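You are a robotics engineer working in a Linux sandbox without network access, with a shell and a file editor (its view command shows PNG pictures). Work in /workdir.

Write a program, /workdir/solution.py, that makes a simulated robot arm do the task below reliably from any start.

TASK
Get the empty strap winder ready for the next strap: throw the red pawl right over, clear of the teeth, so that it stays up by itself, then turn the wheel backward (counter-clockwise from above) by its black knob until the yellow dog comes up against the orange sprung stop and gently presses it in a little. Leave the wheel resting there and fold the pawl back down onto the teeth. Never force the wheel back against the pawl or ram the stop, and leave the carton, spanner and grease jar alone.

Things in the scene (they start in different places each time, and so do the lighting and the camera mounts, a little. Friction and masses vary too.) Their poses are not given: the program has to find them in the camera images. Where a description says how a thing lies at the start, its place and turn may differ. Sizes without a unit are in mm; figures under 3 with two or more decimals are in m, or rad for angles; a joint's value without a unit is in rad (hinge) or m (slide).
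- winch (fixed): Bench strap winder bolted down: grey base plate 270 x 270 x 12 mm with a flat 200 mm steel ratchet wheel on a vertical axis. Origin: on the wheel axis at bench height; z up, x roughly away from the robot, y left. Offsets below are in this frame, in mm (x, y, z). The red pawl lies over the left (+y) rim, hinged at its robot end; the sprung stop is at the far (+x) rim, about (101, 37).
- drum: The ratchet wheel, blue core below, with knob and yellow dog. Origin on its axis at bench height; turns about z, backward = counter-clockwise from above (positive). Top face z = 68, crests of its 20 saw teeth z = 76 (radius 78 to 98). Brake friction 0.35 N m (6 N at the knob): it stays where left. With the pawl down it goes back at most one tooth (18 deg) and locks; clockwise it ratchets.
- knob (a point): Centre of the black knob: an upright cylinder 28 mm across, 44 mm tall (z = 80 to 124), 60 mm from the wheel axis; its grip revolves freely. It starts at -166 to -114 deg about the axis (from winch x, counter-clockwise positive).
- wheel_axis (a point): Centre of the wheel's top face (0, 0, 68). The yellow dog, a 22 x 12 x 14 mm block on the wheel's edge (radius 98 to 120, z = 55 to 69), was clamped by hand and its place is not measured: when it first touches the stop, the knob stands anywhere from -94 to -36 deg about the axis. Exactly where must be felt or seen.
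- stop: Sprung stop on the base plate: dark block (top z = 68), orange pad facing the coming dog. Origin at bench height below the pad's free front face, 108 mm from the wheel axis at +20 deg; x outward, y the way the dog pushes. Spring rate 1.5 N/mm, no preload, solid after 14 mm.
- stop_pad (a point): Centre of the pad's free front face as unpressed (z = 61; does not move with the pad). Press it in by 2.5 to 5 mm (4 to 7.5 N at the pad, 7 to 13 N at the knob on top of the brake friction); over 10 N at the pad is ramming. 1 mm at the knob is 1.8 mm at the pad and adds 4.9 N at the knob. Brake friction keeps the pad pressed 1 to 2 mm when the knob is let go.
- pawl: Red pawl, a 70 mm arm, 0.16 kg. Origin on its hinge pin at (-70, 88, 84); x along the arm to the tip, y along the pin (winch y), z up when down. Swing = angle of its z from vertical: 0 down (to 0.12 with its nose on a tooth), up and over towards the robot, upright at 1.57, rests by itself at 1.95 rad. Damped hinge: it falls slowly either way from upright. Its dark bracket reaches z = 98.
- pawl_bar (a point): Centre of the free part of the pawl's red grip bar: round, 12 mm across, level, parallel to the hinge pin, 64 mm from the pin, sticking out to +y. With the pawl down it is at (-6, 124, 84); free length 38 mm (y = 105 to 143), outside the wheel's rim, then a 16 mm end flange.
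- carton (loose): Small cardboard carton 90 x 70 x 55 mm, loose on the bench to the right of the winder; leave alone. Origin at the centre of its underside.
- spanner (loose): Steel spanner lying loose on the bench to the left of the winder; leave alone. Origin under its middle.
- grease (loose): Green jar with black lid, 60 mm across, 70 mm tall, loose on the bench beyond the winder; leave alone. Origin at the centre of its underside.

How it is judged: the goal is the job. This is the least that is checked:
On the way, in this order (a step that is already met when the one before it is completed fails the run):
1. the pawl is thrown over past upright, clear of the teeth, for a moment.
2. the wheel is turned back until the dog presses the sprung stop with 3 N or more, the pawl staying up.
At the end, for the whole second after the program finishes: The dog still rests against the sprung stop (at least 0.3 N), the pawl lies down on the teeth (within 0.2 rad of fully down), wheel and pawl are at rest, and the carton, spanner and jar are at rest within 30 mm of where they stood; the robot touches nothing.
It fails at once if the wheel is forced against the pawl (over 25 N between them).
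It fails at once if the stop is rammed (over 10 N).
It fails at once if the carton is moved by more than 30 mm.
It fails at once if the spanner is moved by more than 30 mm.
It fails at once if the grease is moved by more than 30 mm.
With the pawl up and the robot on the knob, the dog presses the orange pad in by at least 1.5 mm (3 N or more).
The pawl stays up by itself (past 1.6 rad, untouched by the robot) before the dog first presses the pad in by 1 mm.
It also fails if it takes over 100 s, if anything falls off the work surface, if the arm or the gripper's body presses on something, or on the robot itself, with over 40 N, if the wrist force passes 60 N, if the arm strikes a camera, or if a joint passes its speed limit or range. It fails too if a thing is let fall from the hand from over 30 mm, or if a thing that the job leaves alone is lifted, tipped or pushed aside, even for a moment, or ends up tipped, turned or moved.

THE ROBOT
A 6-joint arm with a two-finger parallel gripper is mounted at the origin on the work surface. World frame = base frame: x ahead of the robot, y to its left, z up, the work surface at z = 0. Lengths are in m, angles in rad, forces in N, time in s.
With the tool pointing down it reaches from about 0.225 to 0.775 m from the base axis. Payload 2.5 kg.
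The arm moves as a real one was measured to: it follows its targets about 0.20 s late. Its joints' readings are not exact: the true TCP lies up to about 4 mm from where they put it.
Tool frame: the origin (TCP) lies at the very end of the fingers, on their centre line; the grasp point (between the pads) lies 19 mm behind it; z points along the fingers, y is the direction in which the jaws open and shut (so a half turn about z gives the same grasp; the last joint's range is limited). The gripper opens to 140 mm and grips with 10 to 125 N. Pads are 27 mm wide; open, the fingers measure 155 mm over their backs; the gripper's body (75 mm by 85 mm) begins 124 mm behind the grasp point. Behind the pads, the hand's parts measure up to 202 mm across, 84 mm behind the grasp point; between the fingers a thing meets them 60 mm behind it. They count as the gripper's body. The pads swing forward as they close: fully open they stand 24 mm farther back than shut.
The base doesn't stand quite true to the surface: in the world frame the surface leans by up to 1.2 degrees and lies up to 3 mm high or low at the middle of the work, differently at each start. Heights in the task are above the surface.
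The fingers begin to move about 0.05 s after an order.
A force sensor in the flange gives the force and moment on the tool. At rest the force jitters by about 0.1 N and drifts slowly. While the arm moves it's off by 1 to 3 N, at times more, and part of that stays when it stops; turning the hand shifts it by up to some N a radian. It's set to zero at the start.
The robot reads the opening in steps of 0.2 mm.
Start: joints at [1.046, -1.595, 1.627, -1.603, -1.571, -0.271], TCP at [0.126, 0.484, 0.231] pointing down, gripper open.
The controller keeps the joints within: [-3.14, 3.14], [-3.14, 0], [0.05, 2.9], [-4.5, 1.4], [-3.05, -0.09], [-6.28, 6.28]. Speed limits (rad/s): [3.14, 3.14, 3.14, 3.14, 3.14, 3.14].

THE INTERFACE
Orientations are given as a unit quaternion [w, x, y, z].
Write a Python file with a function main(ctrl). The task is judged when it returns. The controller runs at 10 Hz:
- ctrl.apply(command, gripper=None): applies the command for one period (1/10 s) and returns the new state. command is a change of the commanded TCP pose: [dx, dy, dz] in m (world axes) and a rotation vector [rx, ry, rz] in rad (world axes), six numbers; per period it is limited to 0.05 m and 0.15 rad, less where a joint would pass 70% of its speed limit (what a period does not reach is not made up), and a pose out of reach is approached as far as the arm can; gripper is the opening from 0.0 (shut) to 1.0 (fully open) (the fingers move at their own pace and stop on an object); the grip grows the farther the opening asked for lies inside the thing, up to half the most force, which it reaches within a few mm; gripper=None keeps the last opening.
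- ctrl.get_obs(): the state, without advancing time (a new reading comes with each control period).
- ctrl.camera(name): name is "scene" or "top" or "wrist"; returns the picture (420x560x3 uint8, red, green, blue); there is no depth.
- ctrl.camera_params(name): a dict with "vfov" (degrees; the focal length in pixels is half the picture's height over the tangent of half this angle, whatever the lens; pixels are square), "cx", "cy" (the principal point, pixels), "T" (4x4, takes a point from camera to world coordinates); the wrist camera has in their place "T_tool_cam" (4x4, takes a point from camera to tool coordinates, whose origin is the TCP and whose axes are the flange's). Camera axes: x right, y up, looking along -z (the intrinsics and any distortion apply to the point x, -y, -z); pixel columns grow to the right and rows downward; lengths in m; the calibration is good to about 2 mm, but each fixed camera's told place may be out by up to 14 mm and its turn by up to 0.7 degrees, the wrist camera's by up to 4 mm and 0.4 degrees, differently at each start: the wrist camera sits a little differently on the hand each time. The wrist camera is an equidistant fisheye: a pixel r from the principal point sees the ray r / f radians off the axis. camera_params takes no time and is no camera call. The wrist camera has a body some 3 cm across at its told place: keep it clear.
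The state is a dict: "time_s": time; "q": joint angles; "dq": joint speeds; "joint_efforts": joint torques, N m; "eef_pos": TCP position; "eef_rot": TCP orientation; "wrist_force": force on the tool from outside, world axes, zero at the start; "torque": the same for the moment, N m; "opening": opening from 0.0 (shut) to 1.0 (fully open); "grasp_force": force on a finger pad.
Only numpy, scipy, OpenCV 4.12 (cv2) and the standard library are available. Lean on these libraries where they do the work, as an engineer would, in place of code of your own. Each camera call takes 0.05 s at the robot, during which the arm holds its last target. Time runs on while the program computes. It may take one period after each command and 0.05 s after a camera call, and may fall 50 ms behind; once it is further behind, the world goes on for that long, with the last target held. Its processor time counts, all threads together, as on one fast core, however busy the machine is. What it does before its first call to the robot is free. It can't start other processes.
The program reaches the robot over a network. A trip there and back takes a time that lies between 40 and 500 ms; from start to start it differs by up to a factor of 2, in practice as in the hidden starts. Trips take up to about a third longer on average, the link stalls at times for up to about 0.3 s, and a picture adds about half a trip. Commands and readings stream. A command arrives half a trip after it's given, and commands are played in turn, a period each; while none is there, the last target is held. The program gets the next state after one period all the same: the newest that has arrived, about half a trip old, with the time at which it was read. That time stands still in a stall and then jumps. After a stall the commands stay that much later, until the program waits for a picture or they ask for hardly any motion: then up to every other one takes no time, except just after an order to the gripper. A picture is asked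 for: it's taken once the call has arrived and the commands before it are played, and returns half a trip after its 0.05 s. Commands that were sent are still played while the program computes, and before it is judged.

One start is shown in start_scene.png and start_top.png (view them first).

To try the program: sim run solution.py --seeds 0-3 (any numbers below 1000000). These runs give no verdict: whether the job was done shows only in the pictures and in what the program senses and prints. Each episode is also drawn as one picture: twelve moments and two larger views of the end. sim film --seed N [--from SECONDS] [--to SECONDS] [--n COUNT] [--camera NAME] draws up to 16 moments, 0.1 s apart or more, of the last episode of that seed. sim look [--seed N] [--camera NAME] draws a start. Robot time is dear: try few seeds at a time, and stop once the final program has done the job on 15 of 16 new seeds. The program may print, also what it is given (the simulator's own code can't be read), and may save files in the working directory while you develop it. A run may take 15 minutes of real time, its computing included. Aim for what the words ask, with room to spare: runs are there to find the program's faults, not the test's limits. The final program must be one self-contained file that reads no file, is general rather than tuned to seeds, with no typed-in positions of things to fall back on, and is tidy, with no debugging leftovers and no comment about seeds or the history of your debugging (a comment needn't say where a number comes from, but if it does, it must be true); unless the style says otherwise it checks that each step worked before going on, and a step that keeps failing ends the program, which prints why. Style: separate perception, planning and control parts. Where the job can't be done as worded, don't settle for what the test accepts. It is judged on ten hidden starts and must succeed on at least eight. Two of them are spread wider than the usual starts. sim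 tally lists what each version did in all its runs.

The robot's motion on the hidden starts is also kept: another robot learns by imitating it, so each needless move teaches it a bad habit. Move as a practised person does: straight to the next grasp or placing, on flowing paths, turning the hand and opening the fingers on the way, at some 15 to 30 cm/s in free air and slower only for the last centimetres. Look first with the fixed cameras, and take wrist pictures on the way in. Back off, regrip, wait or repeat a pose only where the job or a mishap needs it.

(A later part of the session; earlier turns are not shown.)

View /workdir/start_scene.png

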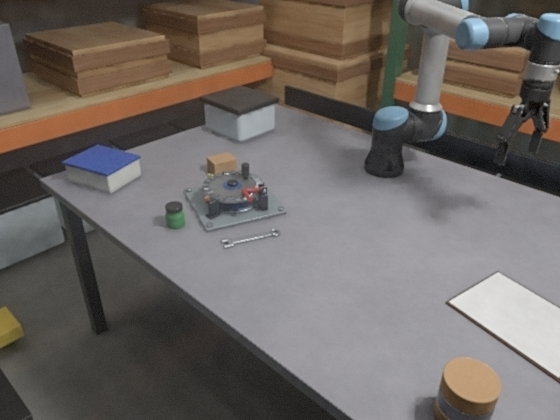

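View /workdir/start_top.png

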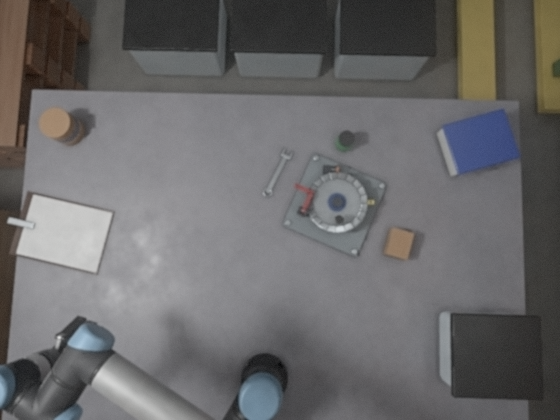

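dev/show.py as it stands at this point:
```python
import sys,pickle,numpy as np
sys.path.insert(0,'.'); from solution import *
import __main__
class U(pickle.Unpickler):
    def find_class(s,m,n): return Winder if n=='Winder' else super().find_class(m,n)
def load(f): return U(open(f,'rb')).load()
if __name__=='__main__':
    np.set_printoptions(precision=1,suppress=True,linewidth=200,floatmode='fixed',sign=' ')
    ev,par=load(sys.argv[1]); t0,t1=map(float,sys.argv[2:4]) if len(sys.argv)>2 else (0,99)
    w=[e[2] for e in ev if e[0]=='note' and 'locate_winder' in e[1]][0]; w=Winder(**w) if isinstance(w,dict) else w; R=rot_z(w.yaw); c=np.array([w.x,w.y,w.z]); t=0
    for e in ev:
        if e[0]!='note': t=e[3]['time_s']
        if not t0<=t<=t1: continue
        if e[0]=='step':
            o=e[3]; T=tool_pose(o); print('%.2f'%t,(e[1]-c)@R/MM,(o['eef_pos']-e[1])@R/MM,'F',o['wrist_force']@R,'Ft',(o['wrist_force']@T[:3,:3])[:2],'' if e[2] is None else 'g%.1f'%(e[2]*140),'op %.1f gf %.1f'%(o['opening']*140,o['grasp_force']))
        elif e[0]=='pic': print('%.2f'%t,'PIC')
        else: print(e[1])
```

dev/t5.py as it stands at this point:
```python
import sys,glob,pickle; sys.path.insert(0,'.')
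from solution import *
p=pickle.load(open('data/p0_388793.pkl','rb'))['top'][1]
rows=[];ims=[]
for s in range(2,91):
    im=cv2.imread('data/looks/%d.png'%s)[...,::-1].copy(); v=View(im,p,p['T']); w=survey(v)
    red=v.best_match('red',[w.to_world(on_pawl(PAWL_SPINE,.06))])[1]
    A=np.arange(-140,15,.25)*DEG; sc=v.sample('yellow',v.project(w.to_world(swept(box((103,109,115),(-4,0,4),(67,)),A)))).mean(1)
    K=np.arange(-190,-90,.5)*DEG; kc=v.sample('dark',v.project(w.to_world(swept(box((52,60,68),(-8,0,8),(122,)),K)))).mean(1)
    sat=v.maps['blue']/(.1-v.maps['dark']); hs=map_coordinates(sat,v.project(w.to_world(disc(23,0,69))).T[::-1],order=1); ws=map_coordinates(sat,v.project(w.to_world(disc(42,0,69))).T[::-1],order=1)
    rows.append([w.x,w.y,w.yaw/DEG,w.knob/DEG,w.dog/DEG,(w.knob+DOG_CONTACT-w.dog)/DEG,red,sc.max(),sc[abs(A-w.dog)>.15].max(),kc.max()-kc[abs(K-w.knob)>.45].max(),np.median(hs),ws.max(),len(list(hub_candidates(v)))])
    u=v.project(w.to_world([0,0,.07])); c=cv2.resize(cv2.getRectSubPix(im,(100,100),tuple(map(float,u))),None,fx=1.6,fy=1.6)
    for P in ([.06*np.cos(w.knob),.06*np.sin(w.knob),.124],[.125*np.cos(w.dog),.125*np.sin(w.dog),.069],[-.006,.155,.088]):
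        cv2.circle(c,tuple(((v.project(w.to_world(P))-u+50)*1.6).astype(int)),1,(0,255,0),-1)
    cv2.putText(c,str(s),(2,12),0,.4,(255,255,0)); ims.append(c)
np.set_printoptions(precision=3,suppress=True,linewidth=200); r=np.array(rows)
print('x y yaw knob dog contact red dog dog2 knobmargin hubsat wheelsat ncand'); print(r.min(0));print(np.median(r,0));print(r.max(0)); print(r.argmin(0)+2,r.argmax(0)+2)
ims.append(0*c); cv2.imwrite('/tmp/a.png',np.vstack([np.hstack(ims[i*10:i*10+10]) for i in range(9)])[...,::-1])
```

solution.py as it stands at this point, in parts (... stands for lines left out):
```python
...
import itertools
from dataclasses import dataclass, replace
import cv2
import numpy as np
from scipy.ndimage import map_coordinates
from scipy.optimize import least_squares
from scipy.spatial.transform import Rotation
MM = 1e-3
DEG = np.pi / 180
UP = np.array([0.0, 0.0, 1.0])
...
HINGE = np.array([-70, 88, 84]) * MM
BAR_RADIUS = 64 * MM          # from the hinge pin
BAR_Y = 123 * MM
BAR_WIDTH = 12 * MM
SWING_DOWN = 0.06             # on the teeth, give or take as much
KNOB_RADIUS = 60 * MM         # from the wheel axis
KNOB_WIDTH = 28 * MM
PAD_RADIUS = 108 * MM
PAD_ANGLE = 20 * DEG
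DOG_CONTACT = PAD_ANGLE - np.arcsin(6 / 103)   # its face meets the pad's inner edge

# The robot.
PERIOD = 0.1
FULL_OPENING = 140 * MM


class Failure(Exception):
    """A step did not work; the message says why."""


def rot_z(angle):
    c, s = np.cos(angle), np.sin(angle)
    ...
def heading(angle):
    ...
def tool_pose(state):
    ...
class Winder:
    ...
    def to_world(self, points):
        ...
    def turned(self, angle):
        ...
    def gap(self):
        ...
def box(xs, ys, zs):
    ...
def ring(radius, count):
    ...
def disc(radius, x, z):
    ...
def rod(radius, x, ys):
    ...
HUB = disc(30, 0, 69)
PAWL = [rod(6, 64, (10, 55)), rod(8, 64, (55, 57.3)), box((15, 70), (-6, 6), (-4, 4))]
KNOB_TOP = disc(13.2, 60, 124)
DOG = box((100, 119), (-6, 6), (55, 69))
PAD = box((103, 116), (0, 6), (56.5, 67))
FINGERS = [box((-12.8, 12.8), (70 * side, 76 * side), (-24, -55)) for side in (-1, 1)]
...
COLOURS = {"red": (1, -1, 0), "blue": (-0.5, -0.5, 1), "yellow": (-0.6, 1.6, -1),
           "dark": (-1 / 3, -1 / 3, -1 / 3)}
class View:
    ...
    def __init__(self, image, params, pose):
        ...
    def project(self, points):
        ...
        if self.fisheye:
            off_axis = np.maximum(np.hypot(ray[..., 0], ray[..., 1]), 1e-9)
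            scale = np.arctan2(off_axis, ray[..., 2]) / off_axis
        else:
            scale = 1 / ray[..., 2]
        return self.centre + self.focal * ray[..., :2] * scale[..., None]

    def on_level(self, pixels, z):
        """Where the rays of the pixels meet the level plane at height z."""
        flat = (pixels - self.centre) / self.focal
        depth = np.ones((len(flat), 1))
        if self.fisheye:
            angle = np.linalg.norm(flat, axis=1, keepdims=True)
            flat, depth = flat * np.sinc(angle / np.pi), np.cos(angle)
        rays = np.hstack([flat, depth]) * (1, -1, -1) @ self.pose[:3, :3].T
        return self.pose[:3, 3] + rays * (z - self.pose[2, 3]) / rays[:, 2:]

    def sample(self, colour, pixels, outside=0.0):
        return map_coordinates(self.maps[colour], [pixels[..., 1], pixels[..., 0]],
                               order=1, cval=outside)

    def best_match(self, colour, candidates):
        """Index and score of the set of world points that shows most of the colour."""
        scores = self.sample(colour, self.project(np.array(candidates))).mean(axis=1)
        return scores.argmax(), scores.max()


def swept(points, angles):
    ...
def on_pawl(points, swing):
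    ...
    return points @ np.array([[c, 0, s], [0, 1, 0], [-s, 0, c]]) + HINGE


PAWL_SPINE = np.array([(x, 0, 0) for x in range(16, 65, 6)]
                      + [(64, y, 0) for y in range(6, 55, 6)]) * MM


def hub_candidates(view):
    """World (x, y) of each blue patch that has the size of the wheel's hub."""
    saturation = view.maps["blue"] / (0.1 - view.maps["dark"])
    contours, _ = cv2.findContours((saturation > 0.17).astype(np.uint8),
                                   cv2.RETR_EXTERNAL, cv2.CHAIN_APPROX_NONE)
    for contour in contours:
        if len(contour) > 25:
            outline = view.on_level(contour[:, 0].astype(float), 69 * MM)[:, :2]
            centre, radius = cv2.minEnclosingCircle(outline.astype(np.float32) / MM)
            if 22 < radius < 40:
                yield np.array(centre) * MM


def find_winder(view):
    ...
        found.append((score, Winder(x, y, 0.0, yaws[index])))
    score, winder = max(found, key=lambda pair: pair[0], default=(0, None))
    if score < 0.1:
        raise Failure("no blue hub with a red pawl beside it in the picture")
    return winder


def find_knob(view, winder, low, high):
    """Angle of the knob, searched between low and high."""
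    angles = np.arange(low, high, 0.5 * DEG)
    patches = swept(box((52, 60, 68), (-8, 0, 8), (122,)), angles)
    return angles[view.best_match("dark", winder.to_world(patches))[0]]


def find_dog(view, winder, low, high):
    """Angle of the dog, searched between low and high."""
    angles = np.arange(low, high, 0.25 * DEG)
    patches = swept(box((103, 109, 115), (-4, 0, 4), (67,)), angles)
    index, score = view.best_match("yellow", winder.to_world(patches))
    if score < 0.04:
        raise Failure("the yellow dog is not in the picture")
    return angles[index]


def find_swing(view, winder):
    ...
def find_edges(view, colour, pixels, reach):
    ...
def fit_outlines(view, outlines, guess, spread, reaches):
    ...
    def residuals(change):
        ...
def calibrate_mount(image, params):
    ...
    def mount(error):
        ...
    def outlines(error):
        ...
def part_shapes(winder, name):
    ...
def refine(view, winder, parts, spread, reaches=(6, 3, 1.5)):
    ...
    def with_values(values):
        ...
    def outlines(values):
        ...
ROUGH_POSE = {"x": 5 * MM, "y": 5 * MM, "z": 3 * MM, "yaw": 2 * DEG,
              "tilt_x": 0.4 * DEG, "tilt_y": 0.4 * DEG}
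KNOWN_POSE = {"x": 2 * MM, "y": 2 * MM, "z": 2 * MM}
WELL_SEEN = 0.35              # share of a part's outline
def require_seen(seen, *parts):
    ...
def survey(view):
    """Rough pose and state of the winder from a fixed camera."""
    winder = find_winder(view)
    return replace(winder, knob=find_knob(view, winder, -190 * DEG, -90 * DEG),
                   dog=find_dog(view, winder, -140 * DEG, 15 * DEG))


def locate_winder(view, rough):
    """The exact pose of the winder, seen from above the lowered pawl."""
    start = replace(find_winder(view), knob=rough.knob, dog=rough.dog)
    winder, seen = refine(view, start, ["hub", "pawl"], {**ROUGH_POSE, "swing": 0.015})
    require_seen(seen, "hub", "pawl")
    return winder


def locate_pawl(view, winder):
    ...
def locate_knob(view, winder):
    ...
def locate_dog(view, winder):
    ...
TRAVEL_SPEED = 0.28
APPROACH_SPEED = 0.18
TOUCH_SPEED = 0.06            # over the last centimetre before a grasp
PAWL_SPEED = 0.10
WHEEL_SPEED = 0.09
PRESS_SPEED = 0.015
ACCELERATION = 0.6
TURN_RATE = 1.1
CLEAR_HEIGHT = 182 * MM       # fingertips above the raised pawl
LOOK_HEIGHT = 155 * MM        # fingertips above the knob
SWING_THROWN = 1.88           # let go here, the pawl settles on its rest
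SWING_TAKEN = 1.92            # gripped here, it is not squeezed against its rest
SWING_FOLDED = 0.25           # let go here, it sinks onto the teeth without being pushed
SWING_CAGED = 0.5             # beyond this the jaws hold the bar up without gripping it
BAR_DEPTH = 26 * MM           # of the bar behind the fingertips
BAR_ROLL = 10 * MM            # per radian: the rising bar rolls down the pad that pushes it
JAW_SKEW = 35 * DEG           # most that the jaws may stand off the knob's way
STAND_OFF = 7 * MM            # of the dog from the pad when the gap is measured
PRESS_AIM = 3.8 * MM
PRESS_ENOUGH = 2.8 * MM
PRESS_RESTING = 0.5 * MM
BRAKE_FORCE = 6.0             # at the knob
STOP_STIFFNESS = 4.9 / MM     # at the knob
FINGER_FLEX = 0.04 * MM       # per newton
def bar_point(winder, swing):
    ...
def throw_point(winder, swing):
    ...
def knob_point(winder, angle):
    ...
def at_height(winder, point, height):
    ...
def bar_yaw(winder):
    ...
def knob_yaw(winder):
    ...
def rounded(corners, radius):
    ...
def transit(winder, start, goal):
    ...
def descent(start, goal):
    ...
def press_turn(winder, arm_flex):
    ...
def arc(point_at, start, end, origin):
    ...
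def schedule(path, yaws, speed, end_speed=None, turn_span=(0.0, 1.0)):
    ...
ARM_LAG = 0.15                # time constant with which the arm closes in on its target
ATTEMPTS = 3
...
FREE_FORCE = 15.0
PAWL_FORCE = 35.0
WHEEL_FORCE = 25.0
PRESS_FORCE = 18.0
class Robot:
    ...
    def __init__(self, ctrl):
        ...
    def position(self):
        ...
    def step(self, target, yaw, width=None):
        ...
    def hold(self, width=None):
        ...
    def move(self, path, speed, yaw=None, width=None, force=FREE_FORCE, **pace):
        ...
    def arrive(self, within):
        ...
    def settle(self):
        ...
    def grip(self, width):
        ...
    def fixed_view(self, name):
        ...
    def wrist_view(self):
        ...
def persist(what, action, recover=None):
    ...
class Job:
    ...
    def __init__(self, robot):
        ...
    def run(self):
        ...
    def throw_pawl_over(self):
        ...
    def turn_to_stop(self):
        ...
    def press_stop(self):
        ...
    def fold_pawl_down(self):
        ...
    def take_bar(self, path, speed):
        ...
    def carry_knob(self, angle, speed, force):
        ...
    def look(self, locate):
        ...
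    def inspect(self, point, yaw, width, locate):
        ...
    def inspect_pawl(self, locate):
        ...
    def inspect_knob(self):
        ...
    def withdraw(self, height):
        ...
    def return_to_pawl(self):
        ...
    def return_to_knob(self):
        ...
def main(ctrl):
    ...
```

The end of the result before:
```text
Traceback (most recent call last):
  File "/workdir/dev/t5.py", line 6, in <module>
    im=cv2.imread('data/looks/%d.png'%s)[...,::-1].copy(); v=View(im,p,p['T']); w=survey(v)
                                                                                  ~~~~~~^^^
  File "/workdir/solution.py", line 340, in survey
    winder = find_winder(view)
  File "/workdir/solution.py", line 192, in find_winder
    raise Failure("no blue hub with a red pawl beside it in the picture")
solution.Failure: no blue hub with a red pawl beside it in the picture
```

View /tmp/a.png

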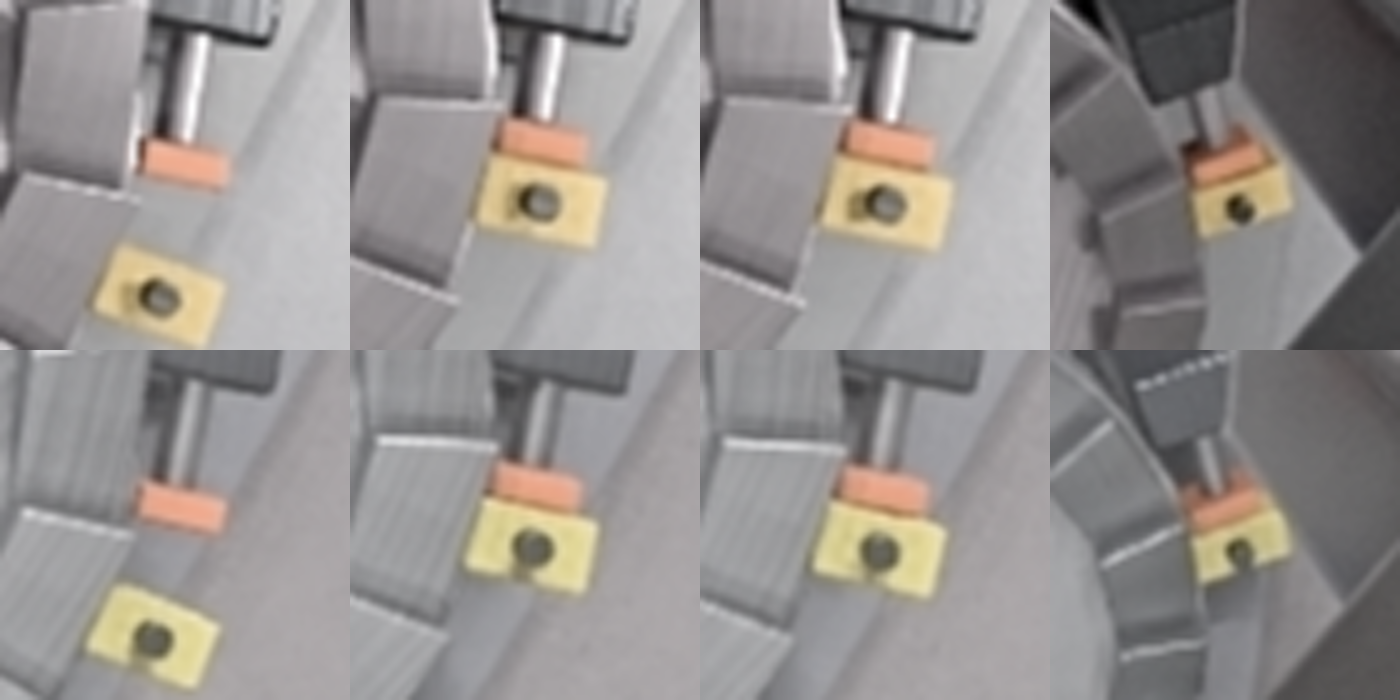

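```bash
cd /workdir; cat > dev/t6.py <<'E'
import sys,glob,pickle; sys.path.insert(0,'.')
from solution import *
p=pickle.load(open('data/p0_388793.pkl','rb'))['top'][1]
out=[]
for s in range(2,91):
    im=cv2.imread('data/looks/%d.png'%s)[...,::-1].copy(); v=View(im,p,p['T'])
    try: survey(v)
    except Failure as e:
        print(s,e,list(hub_candidates(v))); sat=v.maps['blue']/(.1-v.maps['dark'])
        g=lambda m:cv2.cvtColor(np.clip(m*500,0,255).astype(np.uint8),8)
        out.append(cv2.resize(np.hstack([x[100:300,130:430] for x in(im,g(sat),g(sat>.17),g(v.maps['red']))]),None,fx=1.4,fy=1.4))
cv2.imwrite('/tmp/a.png',np.vstack(out[:6])[...,::-1])
E
python3 dev/t6.py
```

View /tmp/a.png

```text
15 no blue hub with a red pawl beside it in the picture [array([-0.05242648,  0.58013098])]
25 no blue hub with a red pawl beside it in the picture []
34 no blue hub with a red pawl beside it in the picture []
41 no blue hub with a red pawl beside it in the picture []
42 no blue hub with a red pawl beside it in the picture []
49 no blue hub with a red pawl beside it in the picture []
71 no blue hub with a red pawl beside it in the picture []
79 no blue hub with a red pawl beside it in the picture []
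```

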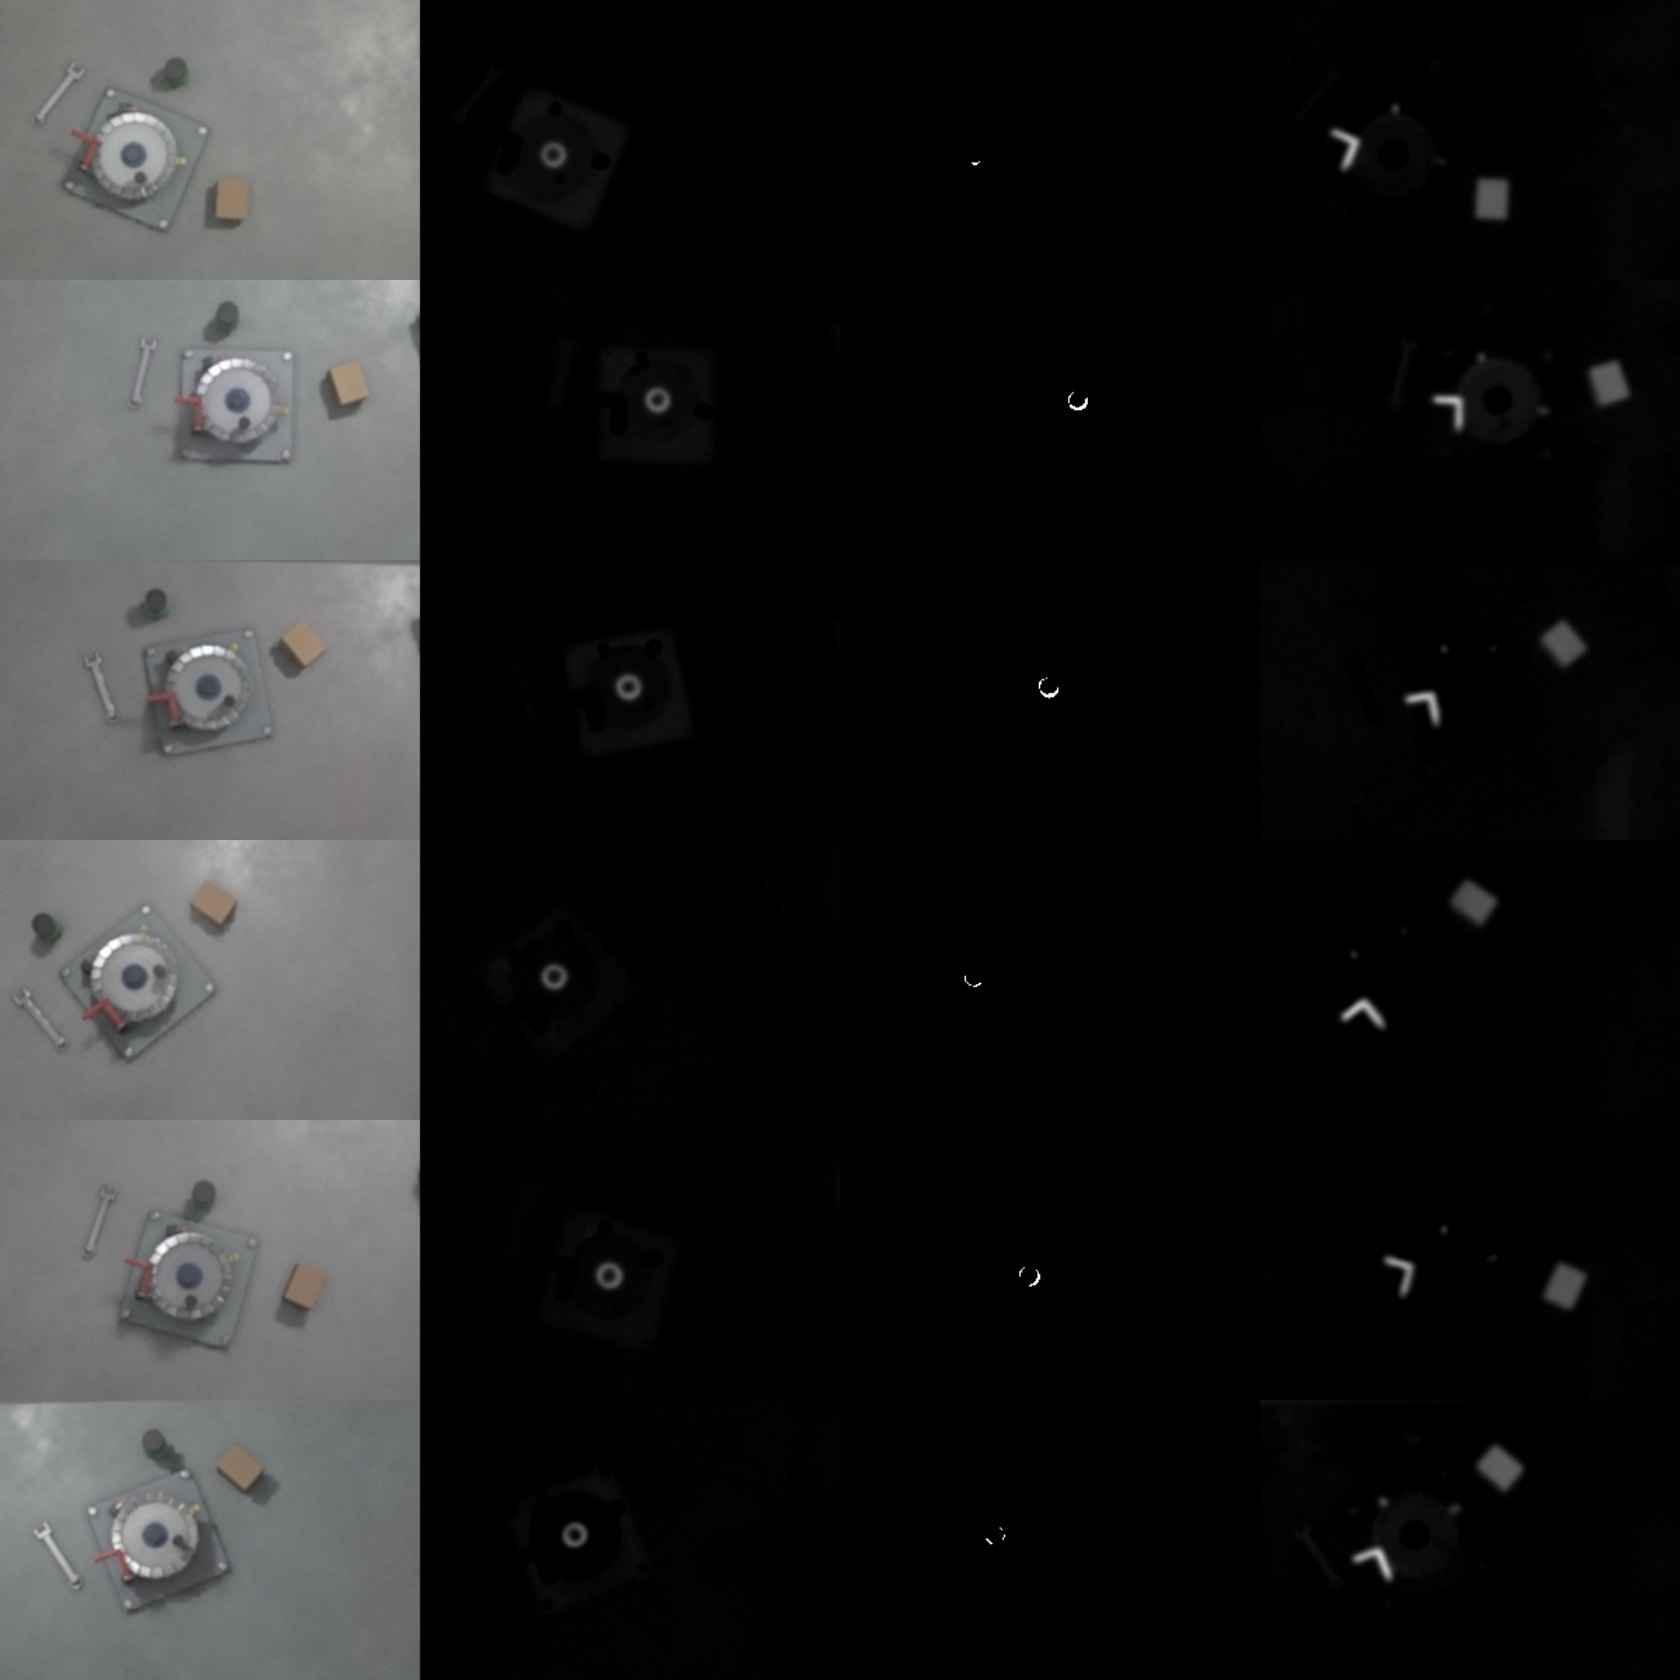

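```bash
cd /workdir; python3 - <<'E'
s=open('solution.py').read()
def rep(a,b):
    global s
    assert s.count(a)==1,a
    s=s.replace(a,b)
a=s.index('    def on_level'); b=s.index('    def sample(')
s=s[:a]+s[b:]
a=s.index('def hub_candidates'); b=s.index('def find_knob')
s=s[:a]+'''def hub_candidates(view, centre, reach):
    """World (x, y) and contrast of the likeliest blue rings within reach of centre."""
    cell = reach / 150
    ticks = np.arange(-150, 151) * cell
    plan = np.stack(np.meshgrid(centre[0] + ticks, centre[1] + ticks, 69 * MM), axis=-1)[:, :, 0]
    blue = view.sample("blue", view.project(plan))
    near = ticks[abs(ticks) < 44 * MM]
    radius = np.hypot(*np.meshgrid(near, near)) / MM
    on, off = (radius > 18) & (radius < 29), (radius > 32) & (radius < 43)
    contrast = cv2.filter2D(blue, -1, on / on.sum() - off / off.sum())
    peaks = contrast == cv2.dilate(contrast, np.ones((21, 21)))
    best = np.argsort(-contrast[peaks])[:6]
    return zip(plan[peaks][best, :2], contrast[peaks][best])


def find_winder(view, centre, reach):
    """Rough pose of the winder: a blue hub with the lowered red pawl at its side."""
    yaws = np.arange(-180, 180, 0.5) * DEG
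    spines = swept(on_pawl(PAWL_SPINE, SWING_DOWN), yaws)
    found = []
    for (x, y), blue in hub_candidates(view, centre, reach):
        index, red = view.best_match("red", spines + (x, y, 0))
        if blue > 0.04 and red > 0.08:
            found.append((blue * red, Winder(x, y, 0.0, yaws[index])))
    if not found:
        raise Failure("no blue hub with a red pawl beside it in the picture")
    return max(found, key=lambda pair: pair[0])[1]


'''+s[b:]
rep('''    winder = find_winder(view)
''','''    winder = find_winder(view, (ARM_REACH / 2, 0.0), 0.7 * ARM_REACH)
    winder = find_winder(view, (winder.x, winder.y), 75 * MM)
''')
rep("replace(find_winder(view), knob=rough.knob, dog=rough.dog)","replace(find_winder(view, (rough.x, rough.y), 110 * MM),\n                    knob=rough.knob, dog=rough.dog)")
rep("FULL_OPENING = 140 * MM\n","FULL_OPENING = 140 * MM\nARM_REACH = 0.775\n")
open('solution.py','w').write(s)
t=open('dev/t5.py').read()
a=t.index("    sat=v.maps"); b=t.index("    rows.append")
t=t[:a]+"    hc=sorted([(np.hypot(*(q-(w.x,w.y)))>.02,-b) for q,b in hub_candidates(v,(.3875,0),.5425)]); hc2=[-b for f,b in hc if f]\n"+t[b:]
t=t.replace("np.median(hs),ws.max(),len(list(hub_candidates(v)))","-hc[0][1],hc2[0],tt").replace("w=survey(v)","t0=time.process_time(); w=survey(v); tt=time.process_time()-t0").replace("import sys,","import time,sys,").replace("hubsat wheelsat ncand","hub hub2 time")
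open('dev/t5.py','w').write(t)
E
OMP_NUM_THREADS=1 python3 dev/t5.py
```

View /tmp/a.png

```text
x y yaw knob dog contact red dog dog2 knobmargin hub hub2 time
[   0.483   -0.222  -42.    -167.    -107.5    -94.34     0.231    0.051   -0.021    0.18     0.059    0.05     0.031]
[   0.572   -0.018    0.5   -139.     -57.5    -64.84     0.329    0.144    0.029    0.394    0.107    0.082    0.035]
[   0.666    0.214   45.    -114.5    -19.75   -35.84     0.427    0.224    0.075    0.643    0.154    0.103    0.039]
[58 80  2 25 35 22 71 60 60 85 60  3  5] [53 76 43  6 27 35  8 26 32 74  5 35 51]
```

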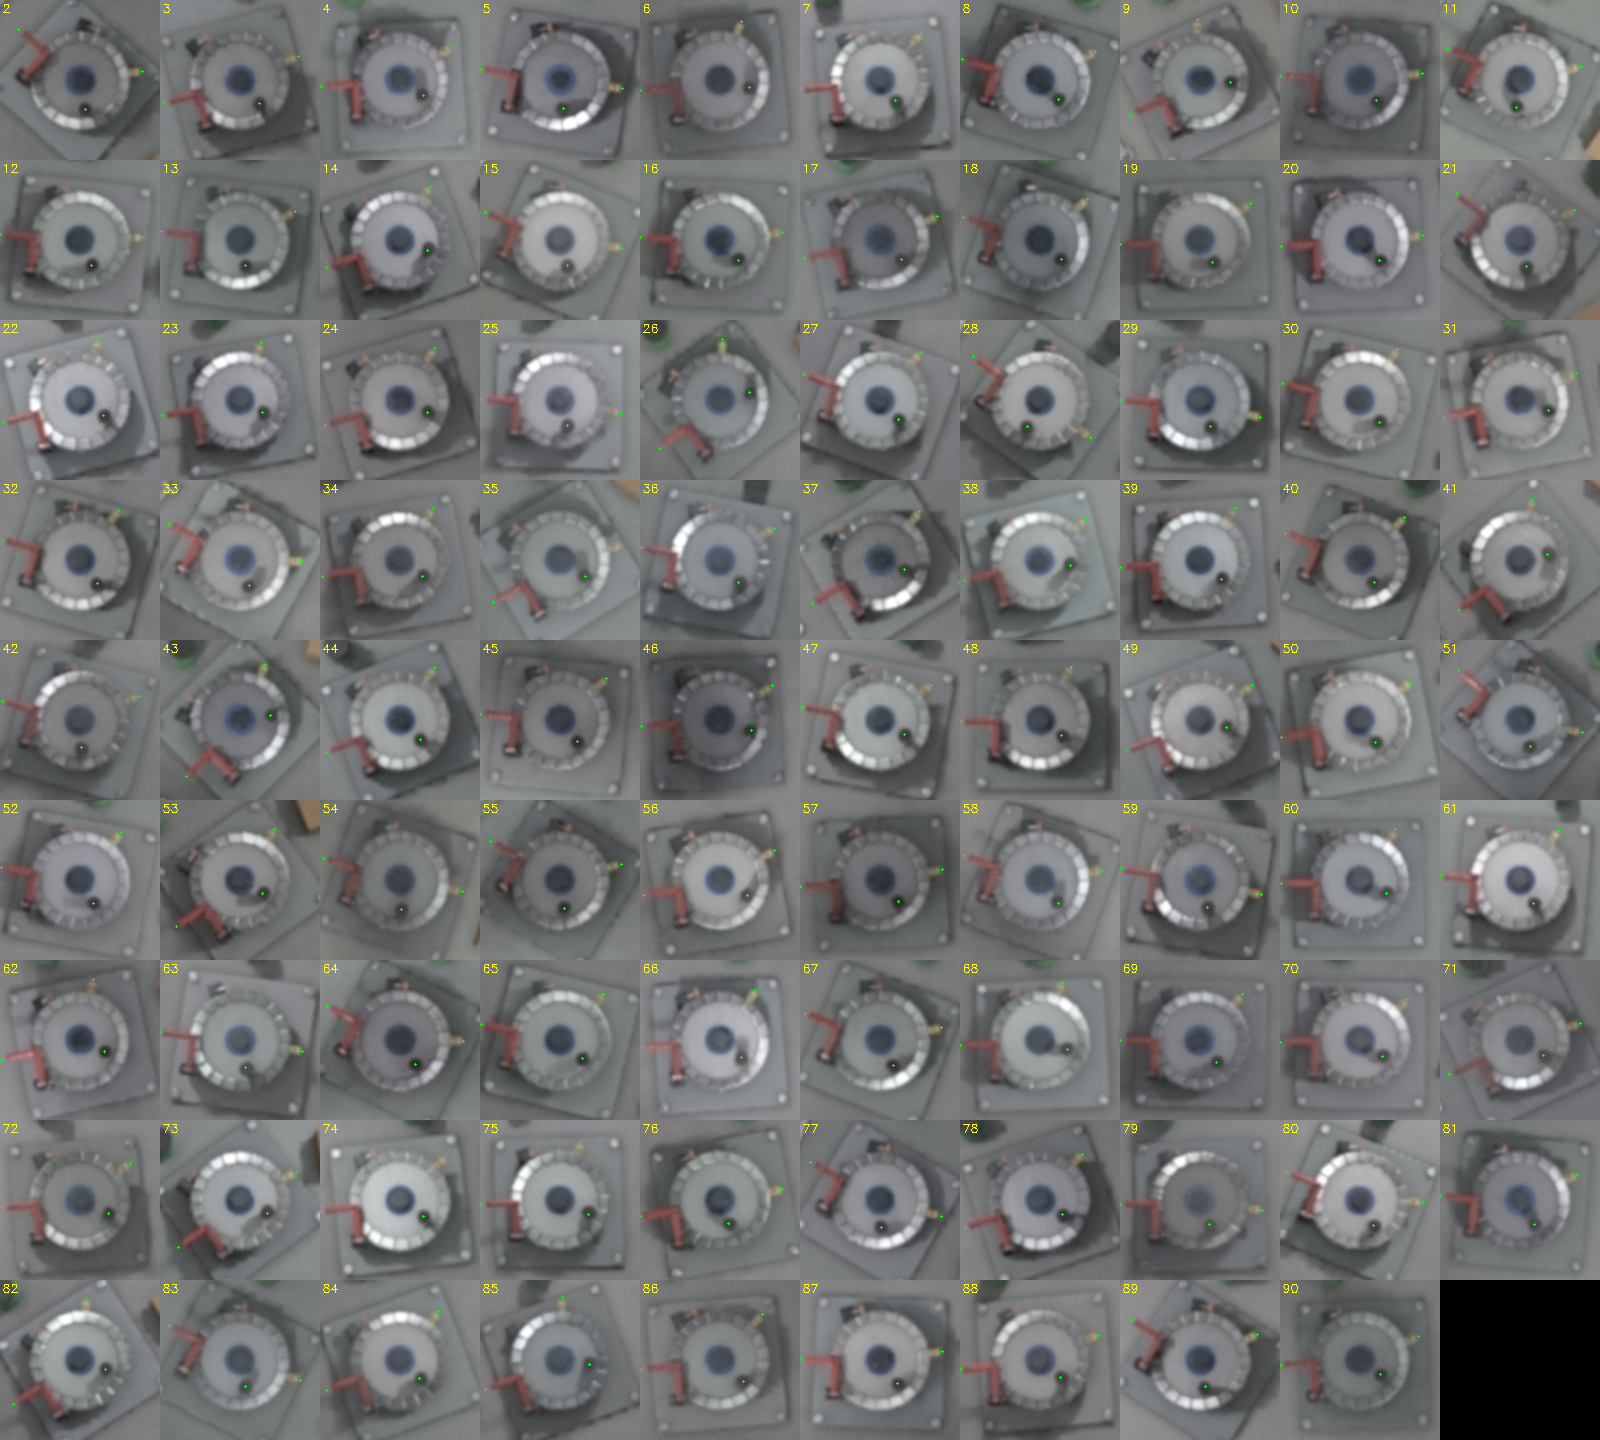

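```bash
cd /workdir; python3 - <<'E'
s=open('solution.py').read()
def rep(a,b):
    global s
    assert s.count(a)==1,a
    s=s.replace(a,b)
rep('''    on, off = (radius > 18) & (radius < 29), (radius > 32) & (radius < 43)
    contrast = cv2.filter2D(blue, -1, on / on.sum() - off / off.sum())
''','''    cap, hub, wheel = (cv2.filter2D(blue, -1, band / band.sum()) for band in
                       (radius < 12, abs(radius - 23.5) < 5.5, abs(radius - 37.5) < 5.5))
    contrast = hub - np.maximum(cap, wheel)
''')
rep("if blue > 0.04 and red > 0.08:","if blue > 0.02 and red > 0.08:")
rep('''        """Index and score of the set of world points that shows most of the colour."""
        scores = self.sample(colour, self.project(np.array(candidates))).mean(axis=1)
        return scores.argmax(), scores.max()''','''        """Which set of world points shows most of the colour, and by how much it stands out."""
        scores = self.sample(colour, self.project(np.array(candidates))).mean(axis=1)
        return scores.argmax(), scores.max() - np.median(scores)''')
rep("    if score < 0.04:","    if score < 0.03:")
open('solution.py','w').write(s)
t=open('dev/t5.py').read()
t=t.replace("sc.max(),sc[abs(A-w.dog)>.15].max()","sc.max()-np.median(sc),(sc[abs(A-w.dog)>.15].max()-np.median(sc))/(sc.max()-np.median(sc))").replace("red=v.best_match('red',[w.to_world(on_pawl(PAWL_SPINE,.06))])[1]","red=v.best_match('red',w.to_world(swept(on_pawl(PAWL_SPINE,.06),np.arange(0,6.28,.1))))[1]")
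open('dev/t5.py','w').write(t)
E
OMP_NUM_THREADS=1 python3 dev/t5.py
cat > dev/t7.py <<'E'
import sys,glob; sys.path.insert(0,'dev')
from show import *
for f in sorted(glob.glob('data/r_*')):
    ev,par=load(f); P=[e for e in ev if e[0]=='pic']; W=[e for e in P if e[1]=='wrist']; M=calibrate_mount(W[0][2],par['wrist'])
    w=survey(View([e for e in P if e[1]=='top'][0][2],par['top'],par['top']['T']))
    V=lambda e:View(e[2],par['wrist'],(.33*tool_pose(e[4])+.67*tool_pose(e[3]))@M)
    v=V(W[1]); hc=[round(float(b),3) for q,b in hub_candidates(v,(w.x,w.y),.11)][:3]; w2=locate_winder(v,w)
    sc=lambda v:v.best_match('red',[w2.to_world(on_pawl(PAWL_SPINE,s)) for s in np.arange(0,2.05,.025)])
    print(f,hc,'dyaw %.2f'%((w2.yaw-w.yaw)/DEG),'swing score',sc(v),sc(V(W[2])),((M-par['wrist']['T_tool_cam'])[:3,3]/MM).round(1))
E
python3 dev/t7.py
```

```text
x y yaw knob dog contact red dog dog2 knobmargin hub hub2 time
[   0.483   -0.222  -42.    -167.5   -108.75   -94.34     0.236    0.093    0.118    0.184    0.054    0.007    0.048]
[   0.572   -0.018    0.5   -139.5    -57.75   -65.34     0.335    0.143    0.196    0.39     0.084    0.015    0.053]
[   0.666    0.215   45.    -115.     -19.5    -36.09     0.427    0.209    0.258    0.65     0.134    0.039    0.057]
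[88 80  2 25 35 22 71 60 47 85 71 24 38] [53 76 43  6 27 35 43 37 33 74 43 81 78]
data/r_342362.pkl [0.205, 0.061, 0.022] dyaw 0.30 swing score (np.int64(4), np.float32(0.47534108)) (np.int64(79), np.float32(0.6332757)) [0.6 0.4 3.9]
data/r_362720.pkl [0.198, 0.054, 0.028] dyaw 0.17 swing score (np.int64(0), np.float32(0.41881853)) (np.int64(80), np.float32(0.56397897)) [ 0.2 -0.5  4.7]
data/r_374242.pkl [0.138, 0.048, 0.044] dyaw 0.17 swing score (np.int64(7), np.float32(0.48429674)) (np.int64(79), np.float32(0.40619028)) [ 3.4 -1.   1.9]
data/r_375532.pkl [0.182, 0.056, 0.051] dyaw 0.30 swing score (np.int64(2), np.float32(0.44070202)) (np.int64(81), np.float32(0.4550509)) [-2.1 -1.3  1.2]
data/r_384713.pkl [0.197, 0.055, 0.039] dyaw 0.05 swing score (np.int64(0), np.float32(0.45068806)) (np.int64(80), np.float32(0.4432995)) [1.8 2.  3.3]
data/r_388793.pkl [0.198, 0.047, 0.035] dyaw -0.01 swing score (np.int64(2), np.float32(0.4488634)) (np.int64(5), np.float32(0.44442892)) [ 2.4 -1.6  3.7]
data/r_399921.pkl [0.181, 0.05, 0.029] dyaw 0.53 swing score (np.int64(0), np.float32(0.3701619)) (np.int64(80), np.float32(0.39134887)) [ 0.5 -1.9  3.2]
data/r_406847.pkl [0.135, 0.035, 0.031] dyaw 0.43 swing score (np.int64(3), np.float32(0.47497886)) (np.int64(79), np.float32(0.41587204)) [1.2 0.7 3.8]
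data/r_419109.pkl [0.168, 0.044, 0.029] dyaw -0.74 swing score (np.int64(0), np.float32(0.40524915)) (np.int64(79), np.float32(0.22431712)) [ 0.4 -1.7  5.6]
```

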